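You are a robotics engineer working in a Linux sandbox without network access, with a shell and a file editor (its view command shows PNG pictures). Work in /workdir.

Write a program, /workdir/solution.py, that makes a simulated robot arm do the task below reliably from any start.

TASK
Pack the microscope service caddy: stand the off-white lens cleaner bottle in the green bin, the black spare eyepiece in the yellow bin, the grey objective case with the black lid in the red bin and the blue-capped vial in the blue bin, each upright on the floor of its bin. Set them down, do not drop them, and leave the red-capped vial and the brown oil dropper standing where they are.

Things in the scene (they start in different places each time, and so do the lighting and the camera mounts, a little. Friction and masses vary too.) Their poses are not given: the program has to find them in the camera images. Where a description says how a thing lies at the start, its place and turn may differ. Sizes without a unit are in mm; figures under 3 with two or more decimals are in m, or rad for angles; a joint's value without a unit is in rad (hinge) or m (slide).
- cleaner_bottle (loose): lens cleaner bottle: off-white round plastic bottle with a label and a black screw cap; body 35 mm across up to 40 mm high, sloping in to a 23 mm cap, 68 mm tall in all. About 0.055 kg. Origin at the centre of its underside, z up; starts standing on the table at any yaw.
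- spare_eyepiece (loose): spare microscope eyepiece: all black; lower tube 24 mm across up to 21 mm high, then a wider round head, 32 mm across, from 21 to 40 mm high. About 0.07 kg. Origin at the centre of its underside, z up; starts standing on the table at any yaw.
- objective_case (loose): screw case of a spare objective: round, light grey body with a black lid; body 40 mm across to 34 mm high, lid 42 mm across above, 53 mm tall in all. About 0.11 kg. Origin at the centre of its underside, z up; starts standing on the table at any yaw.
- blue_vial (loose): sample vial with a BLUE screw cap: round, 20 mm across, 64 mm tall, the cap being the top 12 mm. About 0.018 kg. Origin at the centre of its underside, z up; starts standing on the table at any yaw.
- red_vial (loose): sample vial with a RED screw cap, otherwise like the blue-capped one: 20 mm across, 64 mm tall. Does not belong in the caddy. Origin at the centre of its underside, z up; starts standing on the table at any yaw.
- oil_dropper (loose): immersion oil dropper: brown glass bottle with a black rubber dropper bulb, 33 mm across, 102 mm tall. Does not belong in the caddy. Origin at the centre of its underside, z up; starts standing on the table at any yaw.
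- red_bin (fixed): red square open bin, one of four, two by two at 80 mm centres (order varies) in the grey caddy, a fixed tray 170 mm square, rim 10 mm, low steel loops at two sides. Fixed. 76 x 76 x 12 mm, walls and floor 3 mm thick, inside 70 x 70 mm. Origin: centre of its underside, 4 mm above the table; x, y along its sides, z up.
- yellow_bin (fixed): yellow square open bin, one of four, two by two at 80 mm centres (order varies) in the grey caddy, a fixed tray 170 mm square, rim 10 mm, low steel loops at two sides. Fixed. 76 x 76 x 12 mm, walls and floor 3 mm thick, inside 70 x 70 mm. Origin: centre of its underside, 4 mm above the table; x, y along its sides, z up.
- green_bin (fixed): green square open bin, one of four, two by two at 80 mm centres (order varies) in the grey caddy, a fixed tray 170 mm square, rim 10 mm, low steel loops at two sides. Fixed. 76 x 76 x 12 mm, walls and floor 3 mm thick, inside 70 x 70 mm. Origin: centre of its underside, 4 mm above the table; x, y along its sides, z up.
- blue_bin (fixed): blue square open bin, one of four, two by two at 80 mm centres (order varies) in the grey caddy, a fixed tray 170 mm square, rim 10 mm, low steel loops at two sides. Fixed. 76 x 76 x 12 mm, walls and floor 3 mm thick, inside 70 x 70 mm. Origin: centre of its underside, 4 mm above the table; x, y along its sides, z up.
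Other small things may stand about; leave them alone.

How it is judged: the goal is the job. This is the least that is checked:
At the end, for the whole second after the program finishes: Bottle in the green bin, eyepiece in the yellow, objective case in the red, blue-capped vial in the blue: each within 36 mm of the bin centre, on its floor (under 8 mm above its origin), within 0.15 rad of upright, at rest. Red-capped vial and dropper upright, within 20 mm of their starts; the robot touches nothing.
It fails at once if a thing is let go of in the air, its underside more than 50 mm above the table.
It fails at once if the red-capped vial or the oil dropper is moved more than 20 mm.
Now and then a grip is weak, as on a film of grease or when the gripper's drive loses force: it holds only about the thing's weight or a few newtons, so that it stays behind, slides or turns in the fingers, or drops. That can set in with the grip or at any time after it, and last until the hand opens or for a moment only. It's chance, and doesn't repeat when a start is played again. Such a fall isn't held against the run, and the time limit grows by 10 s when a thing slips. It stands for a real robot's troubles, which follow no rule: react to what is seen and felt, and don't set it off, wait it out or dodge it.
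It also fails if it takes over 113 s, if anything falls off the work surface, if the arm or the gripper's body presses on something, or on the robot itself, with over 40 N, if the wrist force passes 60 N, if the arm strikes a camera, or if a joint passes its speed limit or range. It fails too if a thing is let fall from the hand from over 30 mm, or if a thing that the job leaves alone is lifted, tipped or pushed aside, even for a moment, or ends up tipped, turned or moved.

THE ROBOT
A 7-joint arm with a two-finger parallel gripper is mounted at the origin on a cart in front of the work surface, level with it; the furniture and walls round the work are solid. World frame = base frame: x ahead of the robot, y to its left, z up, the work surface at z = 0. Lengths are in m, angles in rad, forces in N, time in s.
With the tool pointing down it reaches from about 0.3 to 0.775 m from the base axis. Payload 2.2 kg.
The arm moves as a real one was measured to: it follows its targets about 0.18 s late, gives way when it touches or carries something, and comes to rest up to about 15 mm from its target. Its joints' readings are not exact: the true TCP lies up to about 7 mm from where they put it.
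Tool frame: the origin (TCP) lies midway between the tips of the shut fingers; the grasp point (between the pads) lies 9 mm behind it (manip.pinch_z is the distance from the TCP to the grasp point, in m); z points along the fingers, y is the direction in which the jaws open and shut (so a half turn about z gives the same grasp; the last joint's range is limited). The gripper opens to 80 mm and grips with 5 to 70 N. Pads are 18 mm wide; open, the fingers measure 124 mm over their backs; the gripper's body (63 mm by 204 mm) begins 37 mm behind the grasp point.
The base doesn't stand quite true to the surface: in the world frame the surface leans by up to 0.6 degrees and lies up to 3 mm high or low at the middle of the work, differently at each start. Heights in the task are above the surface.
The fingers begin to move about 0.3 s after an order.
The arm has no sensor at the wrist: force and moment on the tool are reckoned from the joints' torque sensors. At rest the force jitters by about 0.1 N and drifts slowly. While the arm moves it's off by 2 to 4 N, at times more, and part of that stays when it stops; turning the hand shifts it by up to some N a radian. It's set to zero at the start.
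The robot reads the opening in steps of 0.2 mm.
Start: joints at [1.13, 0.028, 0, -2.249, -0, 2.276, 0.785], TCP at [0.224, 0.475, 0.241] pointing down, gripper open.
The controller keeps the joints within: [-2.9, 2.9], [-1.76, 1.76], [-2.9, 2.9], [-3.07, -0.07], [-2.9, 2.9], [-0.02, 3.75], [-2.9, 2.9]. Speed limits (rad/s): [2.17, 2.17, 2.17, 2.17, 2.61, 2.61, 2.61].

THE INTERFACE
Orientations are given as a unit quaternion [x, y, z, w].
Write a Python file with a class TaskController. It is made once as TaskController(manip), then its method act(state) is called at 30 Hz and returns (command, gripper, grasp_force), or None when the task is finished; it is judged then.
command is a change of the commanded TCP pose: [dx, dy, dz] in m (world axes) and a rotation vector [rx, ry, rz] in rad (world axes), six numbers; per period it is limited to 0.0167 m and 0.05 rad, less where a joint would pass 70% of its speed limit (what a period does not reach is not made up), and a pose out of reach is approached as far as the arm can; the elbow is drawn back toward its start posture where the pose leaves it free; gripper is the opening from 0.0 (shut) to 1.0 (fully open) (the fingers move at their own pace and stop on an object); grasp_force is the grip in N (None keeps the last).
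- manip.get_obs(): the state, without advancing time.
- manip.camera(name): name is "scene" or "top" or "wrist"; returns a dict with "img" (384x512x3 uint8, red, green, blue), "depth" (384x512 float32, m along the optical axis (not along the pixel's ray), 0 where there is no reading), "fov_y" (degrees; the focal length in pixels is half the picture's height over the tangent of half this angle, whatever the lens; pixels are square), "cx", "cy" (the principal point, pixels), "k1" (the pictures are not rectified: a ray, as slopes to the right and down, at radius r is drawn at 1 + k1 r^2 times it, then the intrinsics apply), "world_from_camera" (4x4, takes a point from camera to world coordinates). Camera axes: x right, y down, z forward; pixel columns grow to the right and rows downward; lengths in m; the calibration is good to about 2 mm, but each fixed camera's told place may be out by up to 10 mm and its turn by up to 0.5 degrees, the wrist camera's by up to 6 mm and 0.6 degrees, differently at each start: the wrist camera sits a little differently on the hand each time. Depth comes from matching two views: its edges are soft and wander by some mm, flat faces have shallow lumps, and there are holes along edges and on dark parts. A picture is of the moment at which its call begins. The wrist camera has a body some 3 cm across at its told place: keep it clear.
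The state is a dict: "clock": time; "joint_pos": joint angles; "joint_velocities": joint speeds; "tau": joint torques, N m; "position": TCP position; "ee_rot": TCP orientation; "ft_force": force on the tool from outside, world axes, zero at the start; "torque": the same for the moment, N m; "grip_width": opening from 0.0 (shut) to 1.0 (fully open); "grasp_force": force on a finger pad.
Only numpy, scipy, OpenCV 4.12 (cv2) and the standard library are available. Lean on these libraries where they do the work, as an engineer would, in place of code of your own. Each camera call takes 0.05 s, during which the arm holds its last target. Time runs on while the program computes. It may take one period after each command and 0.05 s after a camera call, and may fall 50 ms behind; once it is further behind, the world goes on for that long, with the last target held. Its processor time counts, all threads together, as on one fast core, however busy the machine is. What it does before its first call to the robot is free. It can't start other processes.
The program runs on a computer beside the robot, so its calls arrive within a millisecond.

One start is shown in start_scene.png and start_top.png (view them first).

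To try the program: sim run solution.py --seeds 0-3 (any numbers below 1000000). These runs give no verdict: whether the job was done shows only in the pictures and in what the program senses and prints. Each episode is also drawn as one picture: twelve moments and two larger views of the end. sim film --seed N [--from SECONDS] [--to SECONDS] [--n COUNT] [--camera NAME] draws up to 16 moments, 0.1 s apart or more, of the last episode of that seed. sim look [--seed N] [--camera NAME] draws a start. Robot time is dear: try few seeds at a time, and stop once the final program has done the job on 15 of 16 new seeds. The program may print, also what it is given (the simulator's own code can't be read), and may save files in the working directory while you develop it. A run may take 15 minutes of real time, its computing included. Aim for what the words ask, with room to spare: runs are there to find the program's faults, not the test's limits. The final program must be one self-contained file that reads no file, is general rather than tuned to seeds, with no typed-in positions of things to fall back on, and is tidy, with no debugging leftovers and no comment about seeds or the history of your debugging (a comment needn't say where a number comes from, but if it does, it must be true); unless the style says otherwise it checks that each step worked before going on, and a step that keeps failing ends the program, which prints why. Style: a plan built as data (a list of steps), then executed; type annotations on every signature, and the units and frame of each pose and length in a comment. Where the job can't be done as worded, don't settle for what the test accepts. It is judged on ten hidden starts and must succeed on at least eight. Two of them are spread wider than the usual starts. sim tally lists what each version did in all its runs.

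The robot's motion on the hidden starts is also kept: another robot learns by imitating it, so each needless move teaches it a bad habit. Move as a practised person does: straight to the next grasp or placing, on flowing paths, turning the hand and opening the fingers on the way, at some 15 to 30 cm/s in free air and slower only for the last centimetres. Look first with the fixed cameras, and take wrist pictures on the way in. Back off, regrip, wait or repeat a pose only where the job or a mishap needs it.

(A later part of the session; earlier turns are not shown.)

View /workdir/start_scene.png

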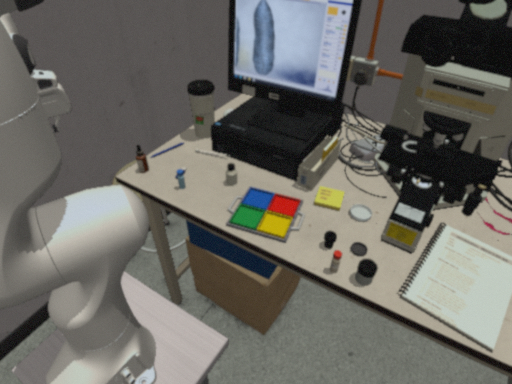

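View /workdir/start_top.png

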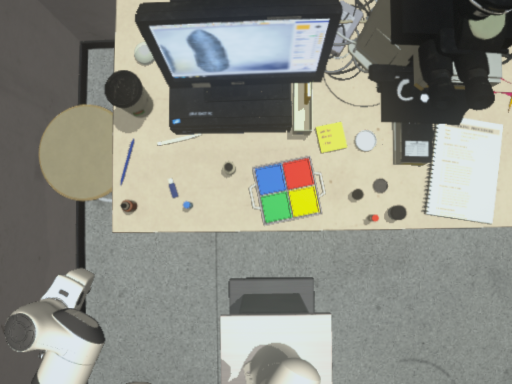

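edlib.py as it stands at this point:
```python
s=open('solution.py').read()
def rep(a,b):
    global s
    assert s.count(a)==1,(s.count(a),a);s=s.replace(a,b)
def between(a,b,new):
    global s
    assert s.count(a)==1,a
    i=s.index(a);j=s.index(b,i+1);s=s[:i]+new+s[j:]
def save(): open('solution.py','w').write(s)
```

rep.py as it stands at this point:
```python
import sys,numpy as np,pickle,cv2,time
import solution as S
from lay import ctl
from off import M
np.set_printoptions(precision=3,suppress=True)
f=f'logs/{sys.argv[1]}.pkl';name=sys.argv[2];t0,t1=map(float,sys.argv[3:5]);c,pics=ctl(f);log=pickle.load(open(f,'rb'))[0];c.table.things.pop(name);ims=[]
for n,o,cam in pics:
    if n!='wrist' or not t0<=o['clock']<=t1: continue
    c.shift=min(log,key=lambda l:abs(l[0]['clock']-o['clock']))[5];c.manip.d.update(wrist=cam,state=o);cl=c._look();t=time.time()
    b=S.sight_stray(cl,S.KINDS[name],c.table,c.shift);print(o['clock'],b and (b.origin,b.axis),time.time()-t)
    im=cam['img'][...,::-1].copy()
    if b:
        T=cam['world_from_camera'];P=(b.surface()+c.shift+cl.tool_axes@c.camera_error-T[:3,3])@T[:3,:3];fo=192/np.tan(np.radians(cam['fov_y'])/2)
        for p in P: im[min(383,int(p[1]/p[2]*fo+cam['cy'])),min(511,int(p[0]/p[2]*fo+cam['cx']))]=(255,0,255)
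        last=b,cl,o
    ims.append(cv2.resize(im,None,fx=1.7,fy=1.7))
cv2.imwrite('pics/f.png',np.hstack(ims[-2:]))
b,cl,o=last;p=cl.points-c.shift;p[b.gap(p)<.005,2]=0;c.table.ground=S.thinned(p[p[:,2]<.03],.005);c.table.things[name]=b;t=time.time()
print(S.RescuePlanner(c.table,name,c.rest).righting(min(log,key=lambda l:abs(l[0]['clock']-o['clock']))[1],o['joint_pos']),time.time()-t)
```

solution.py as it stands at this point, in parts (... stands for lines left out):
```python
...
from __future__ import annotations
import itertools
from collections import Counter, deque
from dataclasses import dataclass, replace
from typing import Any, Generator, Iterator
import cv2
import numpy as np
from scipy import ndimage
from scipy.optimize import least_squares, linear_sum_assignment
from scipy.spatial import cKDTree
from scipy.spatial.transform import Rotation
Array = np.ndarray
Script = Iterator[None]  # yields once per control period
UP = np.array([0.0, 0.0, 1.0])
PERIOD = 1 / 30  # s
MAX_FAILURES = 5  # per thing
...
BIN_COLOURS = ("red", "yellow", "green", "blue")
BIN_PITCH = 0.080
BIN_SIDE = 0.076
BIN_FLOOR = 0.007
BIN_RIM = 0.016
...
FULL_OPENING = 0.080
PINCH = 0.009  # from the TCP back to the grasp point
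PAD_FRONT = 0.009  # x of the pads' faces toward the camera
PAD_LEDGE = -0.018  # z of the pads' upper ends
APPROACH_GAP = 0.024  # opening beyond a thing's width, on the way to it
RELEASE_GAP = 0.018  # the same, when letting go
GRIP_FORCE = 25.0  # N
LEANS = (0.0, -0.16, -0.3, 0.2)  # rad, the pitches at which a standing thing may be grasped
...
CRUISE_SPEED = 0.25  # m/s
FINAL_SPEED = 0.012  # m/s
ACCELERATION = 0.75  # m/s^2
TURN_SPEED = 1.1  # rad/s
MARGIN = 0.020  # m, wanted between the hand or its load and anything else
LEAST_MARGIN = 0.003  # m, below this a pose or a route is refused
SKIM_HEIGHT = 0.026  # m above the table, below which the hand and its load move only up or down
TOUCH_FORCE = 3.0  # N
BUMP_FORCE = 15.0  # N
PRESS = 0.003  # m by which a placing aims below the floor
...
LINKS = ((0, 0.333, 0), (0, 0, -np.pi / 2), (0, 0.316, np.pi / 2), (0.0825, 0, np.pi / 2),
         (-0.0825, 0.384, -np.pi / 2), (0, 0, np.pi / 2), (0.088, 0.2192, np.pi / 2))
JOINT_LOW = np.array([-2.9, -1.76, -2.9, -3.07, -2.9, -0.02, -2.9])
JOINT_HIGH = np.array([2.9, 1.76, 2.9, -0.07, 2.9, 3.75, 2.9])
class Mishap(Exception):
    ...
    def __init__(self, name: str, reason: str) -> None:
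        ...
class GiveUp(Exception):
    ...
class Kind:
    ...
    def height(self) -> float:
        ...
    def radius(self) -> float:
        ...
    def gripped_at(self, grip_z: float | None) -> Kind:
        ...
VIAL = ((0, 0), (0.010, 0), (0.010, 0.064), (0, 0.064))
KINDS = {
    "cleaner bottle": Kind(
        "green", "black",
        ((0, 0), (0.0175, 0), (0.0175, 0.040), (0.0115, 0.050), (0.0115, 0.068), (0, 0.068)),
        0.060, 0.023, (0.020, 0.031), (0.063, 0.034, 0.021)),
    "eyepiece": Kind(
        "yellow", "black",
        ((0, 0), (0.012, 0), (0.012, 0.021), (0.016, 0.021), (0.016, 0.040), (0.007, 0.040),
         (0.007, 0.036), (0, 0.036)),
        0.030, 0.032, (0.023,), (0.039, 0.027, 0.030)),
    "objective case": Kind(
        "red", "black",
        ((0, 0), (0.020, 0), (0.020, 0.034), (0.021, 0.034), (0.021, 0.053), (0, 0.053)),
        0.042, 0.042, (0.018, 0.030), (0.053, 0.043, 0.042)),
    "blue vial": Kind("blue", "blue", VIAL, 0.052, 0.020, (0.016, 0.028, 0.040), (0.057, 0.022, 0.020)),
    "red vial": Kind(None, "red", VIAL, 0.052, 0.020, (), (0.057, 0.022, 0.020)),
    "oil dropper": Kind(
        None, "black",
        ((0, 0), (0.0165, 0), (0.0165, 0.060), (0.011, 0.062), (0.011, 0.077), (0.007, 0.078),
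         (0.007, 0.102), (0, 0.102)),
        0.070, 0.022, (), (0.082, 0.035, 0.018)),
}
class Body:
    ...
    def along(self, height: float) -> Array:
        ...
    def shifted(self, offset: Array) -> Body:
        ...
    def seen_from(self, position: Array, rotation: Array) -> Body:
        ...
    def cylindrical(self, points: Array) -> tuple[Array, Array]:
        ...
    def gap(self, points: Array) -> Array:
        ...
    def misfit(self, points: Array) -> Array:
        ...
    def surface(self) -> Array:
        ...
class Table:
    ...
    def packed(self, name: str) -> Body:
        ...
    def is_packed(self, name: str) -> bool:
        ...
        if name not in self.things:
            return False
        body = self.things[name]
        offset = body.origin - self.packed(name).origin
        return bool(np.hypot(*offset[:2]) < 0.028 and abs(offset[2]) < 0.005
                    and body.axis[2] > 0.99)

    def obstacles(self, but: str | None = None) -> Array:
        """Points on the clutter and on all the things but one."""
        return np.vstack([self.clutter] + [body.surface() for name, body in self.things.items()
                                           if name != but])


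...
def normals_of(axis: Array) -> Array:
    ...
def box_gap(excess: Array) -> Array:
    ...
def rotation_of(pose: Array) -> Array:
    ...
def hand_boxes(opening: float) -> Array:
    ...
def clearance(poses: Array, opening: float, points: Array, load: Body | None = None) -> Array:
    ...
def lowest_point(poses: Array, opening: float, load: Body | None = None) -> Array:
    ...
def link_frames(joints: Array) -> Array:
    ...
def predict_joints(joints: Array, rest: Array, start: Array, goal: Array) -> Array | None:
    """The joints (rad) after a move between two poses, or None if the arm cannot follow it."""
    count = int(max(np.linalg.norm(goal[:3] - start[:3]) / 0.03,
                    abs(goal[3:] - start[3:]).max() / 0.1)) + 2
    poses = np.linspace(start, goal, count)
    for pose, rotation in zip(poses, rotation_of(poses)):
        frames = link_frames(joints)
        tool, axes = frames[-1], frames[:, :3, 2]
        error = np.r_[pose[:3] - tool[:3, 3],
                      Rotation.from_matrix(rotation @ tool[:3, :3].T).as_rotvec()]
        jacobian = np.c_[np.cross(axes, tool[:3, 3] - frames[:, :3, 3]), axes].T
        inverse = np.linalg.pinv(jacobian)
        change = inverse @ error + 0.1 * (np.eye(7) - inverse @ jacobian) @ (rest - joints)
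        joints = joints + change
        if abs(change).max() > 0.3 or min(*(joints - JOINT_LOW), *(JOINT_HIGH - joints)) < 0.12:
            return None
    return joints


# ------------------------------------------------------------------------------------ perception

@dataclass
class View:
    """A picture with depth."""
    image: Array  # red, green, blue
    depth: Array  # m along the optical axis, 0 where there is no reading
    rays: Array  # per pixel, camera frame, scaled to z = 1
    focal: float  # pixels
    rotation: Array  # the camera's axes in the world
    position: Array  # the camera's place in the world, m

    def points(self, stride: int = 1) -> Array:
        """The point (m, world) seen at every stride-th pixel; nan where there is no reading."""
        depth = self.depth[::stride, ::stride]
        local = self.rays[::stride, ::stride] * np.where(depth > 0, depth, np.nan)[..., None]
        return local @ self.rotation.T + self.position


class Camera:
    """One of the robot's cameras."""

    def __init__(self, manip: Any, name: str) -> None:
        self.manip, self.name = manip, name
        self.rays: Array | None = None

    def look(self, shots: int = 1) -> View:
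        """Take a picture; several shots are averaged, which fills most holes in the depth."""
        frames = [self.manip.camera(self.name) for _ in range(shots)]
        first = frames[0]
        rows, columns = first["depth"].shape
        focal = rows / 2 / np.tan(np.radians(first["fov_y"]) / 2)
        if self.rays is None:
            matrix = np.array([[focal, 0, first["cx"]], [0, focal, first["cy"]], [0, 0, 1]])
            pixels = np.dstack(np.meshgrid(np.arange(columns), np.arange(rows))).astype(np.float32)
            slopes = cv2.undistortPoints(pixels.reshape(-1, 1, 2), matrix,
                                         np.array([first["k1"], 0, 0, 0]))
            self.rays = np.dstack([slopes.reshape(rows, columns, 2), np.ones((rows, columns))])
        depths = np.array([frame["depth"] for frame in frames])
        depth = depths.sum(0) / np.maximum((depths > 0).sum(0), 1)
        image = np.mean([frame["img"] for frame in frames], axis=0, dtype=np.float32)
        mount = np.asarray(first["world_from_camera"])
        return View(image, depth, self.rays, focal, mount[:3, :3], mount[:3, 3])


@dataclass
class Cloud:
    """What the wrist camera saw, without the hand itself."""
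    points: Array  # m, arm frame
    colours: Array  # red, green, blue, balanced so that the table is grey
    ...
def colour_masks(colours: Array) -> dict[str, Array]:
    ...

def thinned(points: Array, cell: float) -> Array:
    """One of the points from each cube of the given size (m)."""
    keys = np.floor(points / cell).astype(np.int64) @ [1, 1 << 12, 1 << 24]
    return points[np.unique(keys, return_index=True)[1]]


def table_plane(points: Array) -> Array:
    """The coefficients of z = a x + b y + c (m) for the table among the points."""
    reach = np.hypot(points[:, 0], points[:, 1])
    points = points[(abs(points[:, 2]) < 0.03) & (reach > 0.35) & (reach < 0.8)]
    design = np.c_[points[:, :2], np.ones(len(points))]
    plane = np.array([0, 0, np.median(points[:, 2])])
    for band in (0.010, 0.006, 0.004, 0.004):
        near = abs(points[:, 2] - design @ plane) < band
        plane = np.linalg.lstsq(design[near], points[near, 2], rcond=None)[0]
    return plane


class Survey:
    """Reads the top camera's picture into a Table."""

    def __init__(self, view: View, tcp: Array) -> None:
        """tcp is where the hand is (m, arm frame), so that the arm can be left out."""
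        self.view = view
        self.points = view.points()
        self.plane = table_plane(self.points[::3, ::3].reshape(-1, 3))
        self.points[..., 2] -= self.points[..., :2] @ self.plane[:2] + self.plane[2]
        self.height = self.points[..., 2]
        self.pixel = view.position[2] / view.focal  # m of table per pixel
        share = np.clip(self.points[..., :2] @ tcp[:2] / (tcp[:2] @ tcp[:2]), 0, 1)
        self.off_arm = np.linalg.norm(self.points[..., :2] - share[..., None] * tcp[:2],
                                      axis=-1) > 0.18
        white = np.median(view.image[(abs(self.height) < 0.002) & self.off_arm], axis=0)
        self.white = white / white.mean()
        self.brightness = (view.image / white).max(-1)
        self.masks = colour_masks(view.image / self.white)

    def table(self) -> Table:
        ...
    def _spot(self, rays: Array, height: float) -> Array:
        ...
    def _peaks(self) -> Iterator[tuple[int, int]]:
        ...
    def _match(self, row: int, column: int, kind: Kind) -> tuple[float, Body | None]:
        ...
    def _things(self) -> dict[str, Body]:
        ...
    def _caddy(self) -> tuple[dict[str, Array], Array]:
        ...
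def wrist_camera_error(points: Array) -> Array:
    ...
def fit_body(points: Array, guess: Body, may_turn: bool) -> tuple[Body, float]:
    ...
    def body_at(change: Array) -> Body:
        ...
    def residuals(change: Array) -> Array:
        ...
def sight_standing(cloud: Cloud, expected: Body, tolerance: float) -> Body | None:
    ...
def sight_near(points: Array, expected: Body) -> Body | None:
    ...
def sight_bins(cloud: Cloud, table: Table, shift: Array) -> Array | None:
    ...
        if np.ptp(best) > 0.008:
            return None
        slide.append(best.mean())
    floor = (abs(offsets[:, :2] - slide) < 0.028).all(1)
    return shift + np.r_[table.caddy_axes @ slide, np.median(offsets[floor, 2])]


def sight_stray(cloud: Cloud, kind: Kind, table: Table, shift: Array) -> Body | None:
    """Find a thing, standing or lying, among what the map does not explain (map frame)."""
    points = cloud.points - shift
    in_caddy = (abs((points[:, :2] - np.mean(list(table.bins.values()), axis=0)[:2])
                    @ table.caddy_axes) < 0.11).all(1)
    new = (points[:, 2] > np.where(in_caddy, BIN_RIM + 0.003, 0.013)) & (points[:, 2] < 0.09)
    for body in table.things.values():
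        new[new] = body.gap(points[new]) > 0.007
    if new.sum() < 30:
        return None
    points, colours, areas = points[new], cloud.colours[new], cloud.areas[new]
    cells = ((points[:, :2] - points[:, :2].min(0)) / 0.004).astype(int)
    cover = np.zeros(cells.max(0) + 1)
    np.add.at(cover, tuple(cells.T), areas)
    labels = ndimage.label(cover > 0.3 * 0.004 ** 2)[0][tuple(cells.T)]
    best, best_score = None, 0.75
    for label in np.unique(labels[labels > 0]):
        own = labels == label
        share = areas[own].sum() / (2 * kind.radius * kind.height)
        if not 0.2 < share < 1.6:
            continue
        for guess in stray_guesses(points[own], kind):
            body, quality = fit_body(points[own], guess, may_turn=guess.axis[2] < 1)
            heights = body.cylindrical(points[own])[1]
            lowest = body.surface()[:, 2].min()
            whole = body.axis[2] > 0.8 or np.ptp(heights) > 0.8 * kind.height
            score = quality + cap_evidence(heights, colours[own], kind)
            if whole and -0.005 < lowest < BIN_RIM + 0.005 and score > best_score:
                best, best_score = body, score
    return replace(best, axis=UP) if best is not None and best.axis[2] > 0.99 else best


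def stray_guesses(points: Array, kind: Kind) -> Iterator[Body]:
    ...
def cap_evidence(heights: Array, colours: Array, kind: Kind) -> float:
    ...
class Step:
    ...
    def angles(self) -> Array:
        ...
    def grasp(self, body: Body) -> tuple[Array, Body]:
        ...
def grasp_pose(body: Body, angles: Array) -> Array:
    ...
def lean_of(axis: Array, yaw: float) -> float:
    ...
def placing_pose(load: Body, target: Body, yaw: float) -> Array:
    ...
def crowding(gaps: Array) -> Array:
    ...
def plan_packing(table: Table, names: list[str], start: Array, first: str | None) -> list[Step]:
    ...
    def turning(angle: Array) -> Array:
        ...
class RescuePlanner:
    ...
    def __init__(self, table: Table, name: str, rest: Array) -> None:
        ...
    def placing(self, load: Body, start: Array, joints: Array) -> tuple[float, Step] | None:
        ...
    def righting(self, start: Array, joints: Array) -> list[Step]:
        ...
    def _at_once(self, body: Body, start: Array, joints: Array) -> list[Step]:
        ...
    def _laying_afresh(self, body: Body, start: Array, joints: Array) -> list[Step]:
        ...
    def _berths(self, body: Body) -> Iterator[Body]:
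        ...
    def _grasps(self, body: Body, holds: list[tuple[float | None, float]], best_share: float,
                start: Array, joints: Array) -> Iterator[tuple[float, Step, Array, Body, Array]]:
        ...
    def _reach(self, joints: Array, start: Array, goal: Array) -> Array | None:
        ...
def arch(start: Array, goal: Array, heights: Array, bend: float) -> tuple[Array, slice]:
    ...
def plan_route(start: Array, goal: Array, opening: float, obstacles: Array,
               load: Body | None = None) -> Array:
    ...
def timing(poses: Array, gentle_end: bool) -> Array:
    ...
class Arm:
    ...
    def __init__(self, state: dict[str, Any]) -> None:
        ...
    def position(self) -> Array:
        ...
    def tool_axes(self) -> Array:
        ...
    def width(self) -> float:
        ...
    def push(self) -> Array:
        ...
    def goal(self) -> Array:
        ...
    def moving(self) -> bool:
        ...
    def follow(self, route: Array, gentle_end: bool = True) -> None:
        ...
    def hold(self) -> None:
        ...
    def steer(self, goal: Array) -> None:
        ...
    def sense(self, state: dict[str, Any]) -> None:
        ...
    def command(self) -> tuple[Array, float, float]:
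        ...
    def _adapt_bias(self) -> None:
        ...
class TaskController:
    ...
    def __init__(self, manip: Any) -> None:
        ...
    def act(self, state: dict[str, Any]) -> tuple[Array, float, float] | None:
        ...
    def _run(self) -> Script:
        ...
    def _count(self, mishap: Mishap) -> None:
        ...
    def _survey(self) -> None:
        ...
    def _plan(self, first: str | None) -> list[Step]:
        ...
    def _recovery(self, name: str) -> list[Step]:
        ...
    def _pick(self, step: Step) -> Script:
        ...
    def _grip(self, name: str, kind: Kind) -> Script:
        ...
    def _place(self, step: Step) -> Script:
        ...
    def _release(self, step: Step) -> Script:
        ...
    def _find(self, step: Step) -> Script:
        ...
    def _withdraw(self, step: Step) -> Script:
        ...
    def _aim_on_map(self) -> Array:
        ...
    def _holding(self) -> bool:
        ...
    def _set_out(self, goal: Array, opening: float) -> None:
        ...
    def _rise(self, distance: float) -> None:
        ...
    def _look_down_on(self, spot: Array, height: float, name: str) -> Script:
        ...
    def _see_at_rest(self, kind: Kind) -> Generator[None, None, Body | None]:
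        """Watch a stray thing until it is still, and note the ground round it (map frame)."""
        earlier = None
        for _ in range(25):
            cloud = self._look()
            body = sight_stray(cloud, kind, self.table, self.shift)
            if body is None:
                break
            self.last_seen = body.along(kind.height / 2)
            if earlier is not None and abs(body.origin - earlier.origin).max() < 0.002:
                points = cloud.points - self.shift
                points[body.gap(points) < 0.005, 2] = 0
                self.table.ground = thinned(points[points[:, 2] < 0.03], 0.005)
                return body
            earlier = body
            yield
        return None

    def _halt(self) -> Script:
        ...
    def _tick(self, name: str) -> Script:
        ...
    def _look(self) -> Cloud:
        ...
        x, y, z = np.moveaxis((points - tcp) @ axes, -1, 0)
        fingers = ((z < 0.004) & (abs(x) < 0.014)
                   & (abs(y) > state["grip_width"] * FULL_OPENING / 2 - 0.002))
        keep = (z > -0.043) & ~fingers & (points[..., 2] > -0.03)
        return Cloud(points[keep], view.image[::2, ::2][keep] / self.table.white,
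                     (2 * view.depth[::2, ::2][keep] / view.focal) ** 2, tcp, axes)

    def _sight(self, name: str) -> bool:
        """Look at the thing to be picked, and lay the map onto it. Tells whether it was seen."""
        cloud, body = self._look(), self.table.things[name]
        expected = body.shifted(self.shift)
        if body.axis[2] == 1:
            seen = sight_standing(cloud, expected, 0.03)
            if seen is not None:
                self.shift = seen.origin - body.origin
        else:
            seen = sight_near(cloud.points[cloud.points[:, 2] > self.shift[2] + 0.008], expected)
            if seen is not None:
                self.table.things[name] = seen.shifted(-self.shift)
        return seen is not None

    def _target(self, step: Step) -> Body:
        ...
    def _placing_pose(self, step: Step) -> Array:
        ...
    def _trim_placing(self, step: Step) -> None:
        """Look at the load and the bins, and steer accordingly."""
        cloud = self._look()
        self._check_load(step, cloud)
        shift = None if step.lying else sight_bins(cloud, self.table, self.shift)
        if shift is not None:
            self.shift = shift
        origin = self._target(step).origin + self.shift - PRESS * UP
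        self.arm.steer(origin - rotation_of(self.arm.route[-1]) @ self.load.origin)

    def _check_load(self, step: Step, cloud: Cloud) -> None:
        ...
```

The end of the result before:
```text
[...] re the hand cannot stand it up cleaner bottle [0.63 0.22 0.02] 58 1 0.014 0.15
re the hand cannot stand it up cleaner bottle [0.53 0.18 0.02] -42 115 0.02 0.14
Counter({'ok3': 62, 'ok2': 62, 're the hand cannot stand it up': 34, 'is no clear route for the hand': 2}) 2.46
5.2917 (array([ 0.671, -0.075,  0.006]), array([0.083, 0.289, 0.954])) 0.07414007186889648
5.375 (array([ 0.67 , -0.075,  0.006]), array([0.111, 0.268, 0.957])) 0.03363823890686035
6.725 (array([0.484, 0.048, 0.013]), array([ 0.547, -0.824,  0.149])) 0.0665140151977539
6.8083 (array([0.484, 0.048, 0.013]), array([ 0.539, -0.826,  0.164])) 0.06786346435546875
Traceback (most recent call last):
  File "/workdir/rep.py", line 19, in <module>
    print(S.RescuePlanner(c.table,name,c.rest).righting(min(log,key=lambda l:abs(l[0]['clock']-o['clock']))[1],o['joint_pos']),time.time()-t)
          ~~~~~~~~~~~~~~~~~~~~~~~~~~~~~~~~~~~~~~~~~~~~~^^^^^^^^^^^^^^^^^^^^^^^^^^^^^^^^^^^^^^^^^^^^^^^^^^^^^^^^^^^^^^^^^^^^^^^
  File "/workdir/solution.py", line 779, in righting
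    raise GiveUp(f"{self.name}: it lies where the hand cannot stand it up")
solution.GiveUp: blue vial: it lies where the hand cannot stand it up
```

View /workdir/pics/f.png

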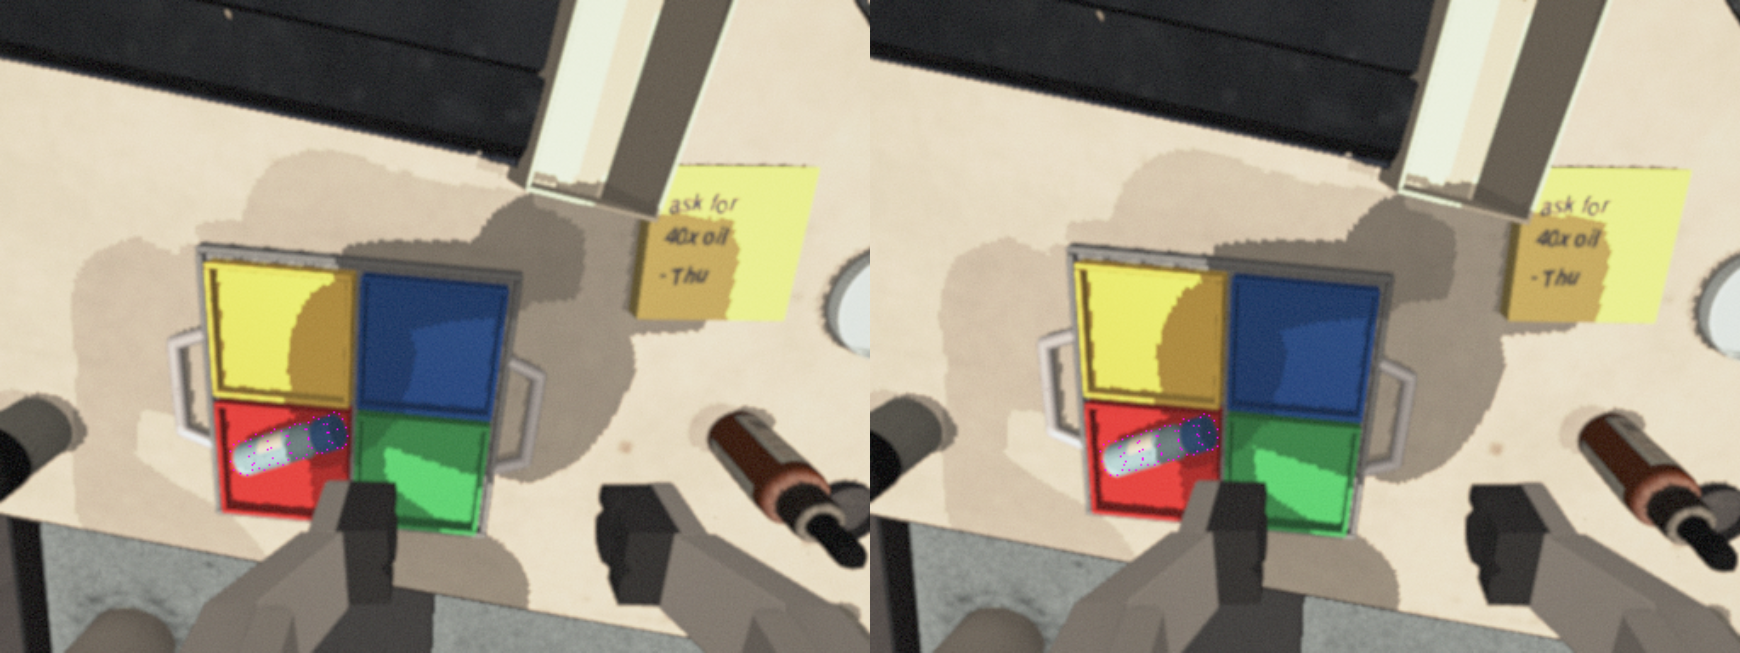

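```bash
cd /workdir; cat > ed6.py <<'E'
from edlib import *
rep('''    def obstacles(self''','''    def over_caddy(self, points: Array) -> Array:
        """Which of the points lie over the caddy or its loops."""
        centre = np.mean(list(self.bins.values()), axis=0)
        return (abs((points - centre)[:, :2] @ self.caddy_axes) < 0.11).all(1)

    def obstacles(self''')
between("def sight_stray(","    cells = (",'''def sight_stray(cloud: Cloud, kind: Kind, table: Table) -> Body | None:
    """Find a thing, standing or lying, among what the map does not explain (all map frame)."""
    points = cloud.points
    new = points[:, 2] > np.where(table.over_caddy(points), BIN_RIM + 0.003, 0.013)
    new[new] = cKDTree(table.clutter[:, :2]).query(points[new, :2], distance_upper_bound=1)[0] > 0.014
    for body in table.things.values():
        new[new] = body.gap(points[new]) > 0.007
    if new.sum() < 30:
        return None
    points, colours, areas = points[new], cloud.colours[new], cloud.areas[new]
''')
rep("cKDTree(table.clutter[:, :2]).query(points[new, :2], distance_upper_bound=1)[0] > 0.014","cKDTree(table.clutter).query(points[new])[0] > 0.018")
rep('''            cloud = self._look()
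            body = sight_stray(cloud, kind, self.table, self.shift)
''','''            cloud = self._levelled(self._look())
            body = sight_stray(cloud, kind, self.table)
''')
rep('''                points = cloud.points - self.shift
                points[body.gap(points) < 0.005, 2] = 0
                self.table.ground = thinned(points[points[:, 2] < 0.03], 0.005)
''','''                cloud.points[body.gap(cloud.points) < 0.005, 2] = 0
                self.table.ground = thinned(cloud.points[cloud.points[:, 2] < 0.03], 0.005)
''')
rep('''    def _sight(self''','''    def _levelled(self, cloud: Cloud) -> Cloud:
        """The cloud in the map frame, its heights taken afresh from the table that it shows."""
        points = cloud.points - self.shift
        bare = points[(abs(points[:, 2]) < 0.008) & ~self.table.over_caddy(points)]
        if len(bare) > 2000:
            plane = table_plane(bare[::4], (0.005, 0.003, 0.002))
            points[:, 2] -= points[:, :2] @ plane[:2] + plane[2]
            self.shift = self.shift + (self.last_seen[:2] @ plane[:2] + plane[2]) * UP
        return replace(cloud, points=points)

    def _sight(self''')
between("def table_plane(","class Survey",'''def table_plane(points: Array, bands: tuple[float, ...]) -> Array:
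    """The coefficients of z = a x + b y + c (m), fitted within ever narrower bands (m)."""
    design = np.c_[points[:, :2], np.ones(len(points))]
    plane = np.array([0, 0, np.median(points[:, 2])])
    for band in bands:
        near = abs(points[:, 2] - design @ plane) < band
        plane = np.linalg.lstsq(design[near], points[near, 2], rcond=None)[0]
    return plane


''')
rep('''        self.plane = table_plane(self.points[::3, ::3].reshape(-1, 3))
''','''        sample = self.points[::3, ::3]
        reach = np.hypot(sample[..., 0], sample[..., 1])
        self.plane = table_plane(sample[(abs(sample[..., 2]) < 0.03) & (reach > 0.35) & (reach < 0.8)],
                                 (0.010, 0.006, 0.004, 0.004))
''')
rep("    points: Array  # m, arm frame\n","    points: Array  # m, arm frame unless levelled onto the map\n")
save()
E
python3 ed6.py; sed -i 's/cl=c._look();/c.last_seen=o["position"];cl=c._levelled(c._look());/; s/c.table,c.shift);print/c.table);print/; s/p=cl.points-c.shift/p=cl.points/' rep.py;python3 rep.py 42744 "blue vial" 4.3 7
```

```text
5.2917 None 0.04920220375061035
5.375 None 0.005582332611083984
6.725 (array([0.484, 0.048, 0.017]), array([ 0.55 , -0.825,  0.128])) 0.1362006664276123
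6.8083 (array([0.484, 0.048, 0.016]), array([ 0.543, -0.828,  0.141])) 0.13352680206298828
[Step(action='pick', name='blue vial', yaw=np.float64(-0.9903713418140867), pitch=0.28587007276261184, rise=np.float64(0.007), grip_z=0.04, gap=0.024, lying=None), Step(action='place', name='blue vial', yaw=np.float64(-1.2895663750597084), pitch=np.float64(0.4273160357444492), rise=0.0, grip_z=None, gap=0.024, lying=Body(kind=Kind(bin='blue', cap='blue', outline=((0, 0), (0.01, 0), (0.01, 0.064), (0, 0.064)), grip_z=0.052, grip_width=0.02, spare_grips=(0.016, 0.028, 0.04), looks=(0.057, 0.022, 0.02)), origin=array([0.416, 0.154, 0.01 ]), axis=array([ 0.278, -0.961,  0.   ]))), Step(action='find', name='blue vial', yaw=0.0, pitch=0.0, rise=0.0, grip_z=None, gap=0.024, lying=None)] 0.5577566623687744
```

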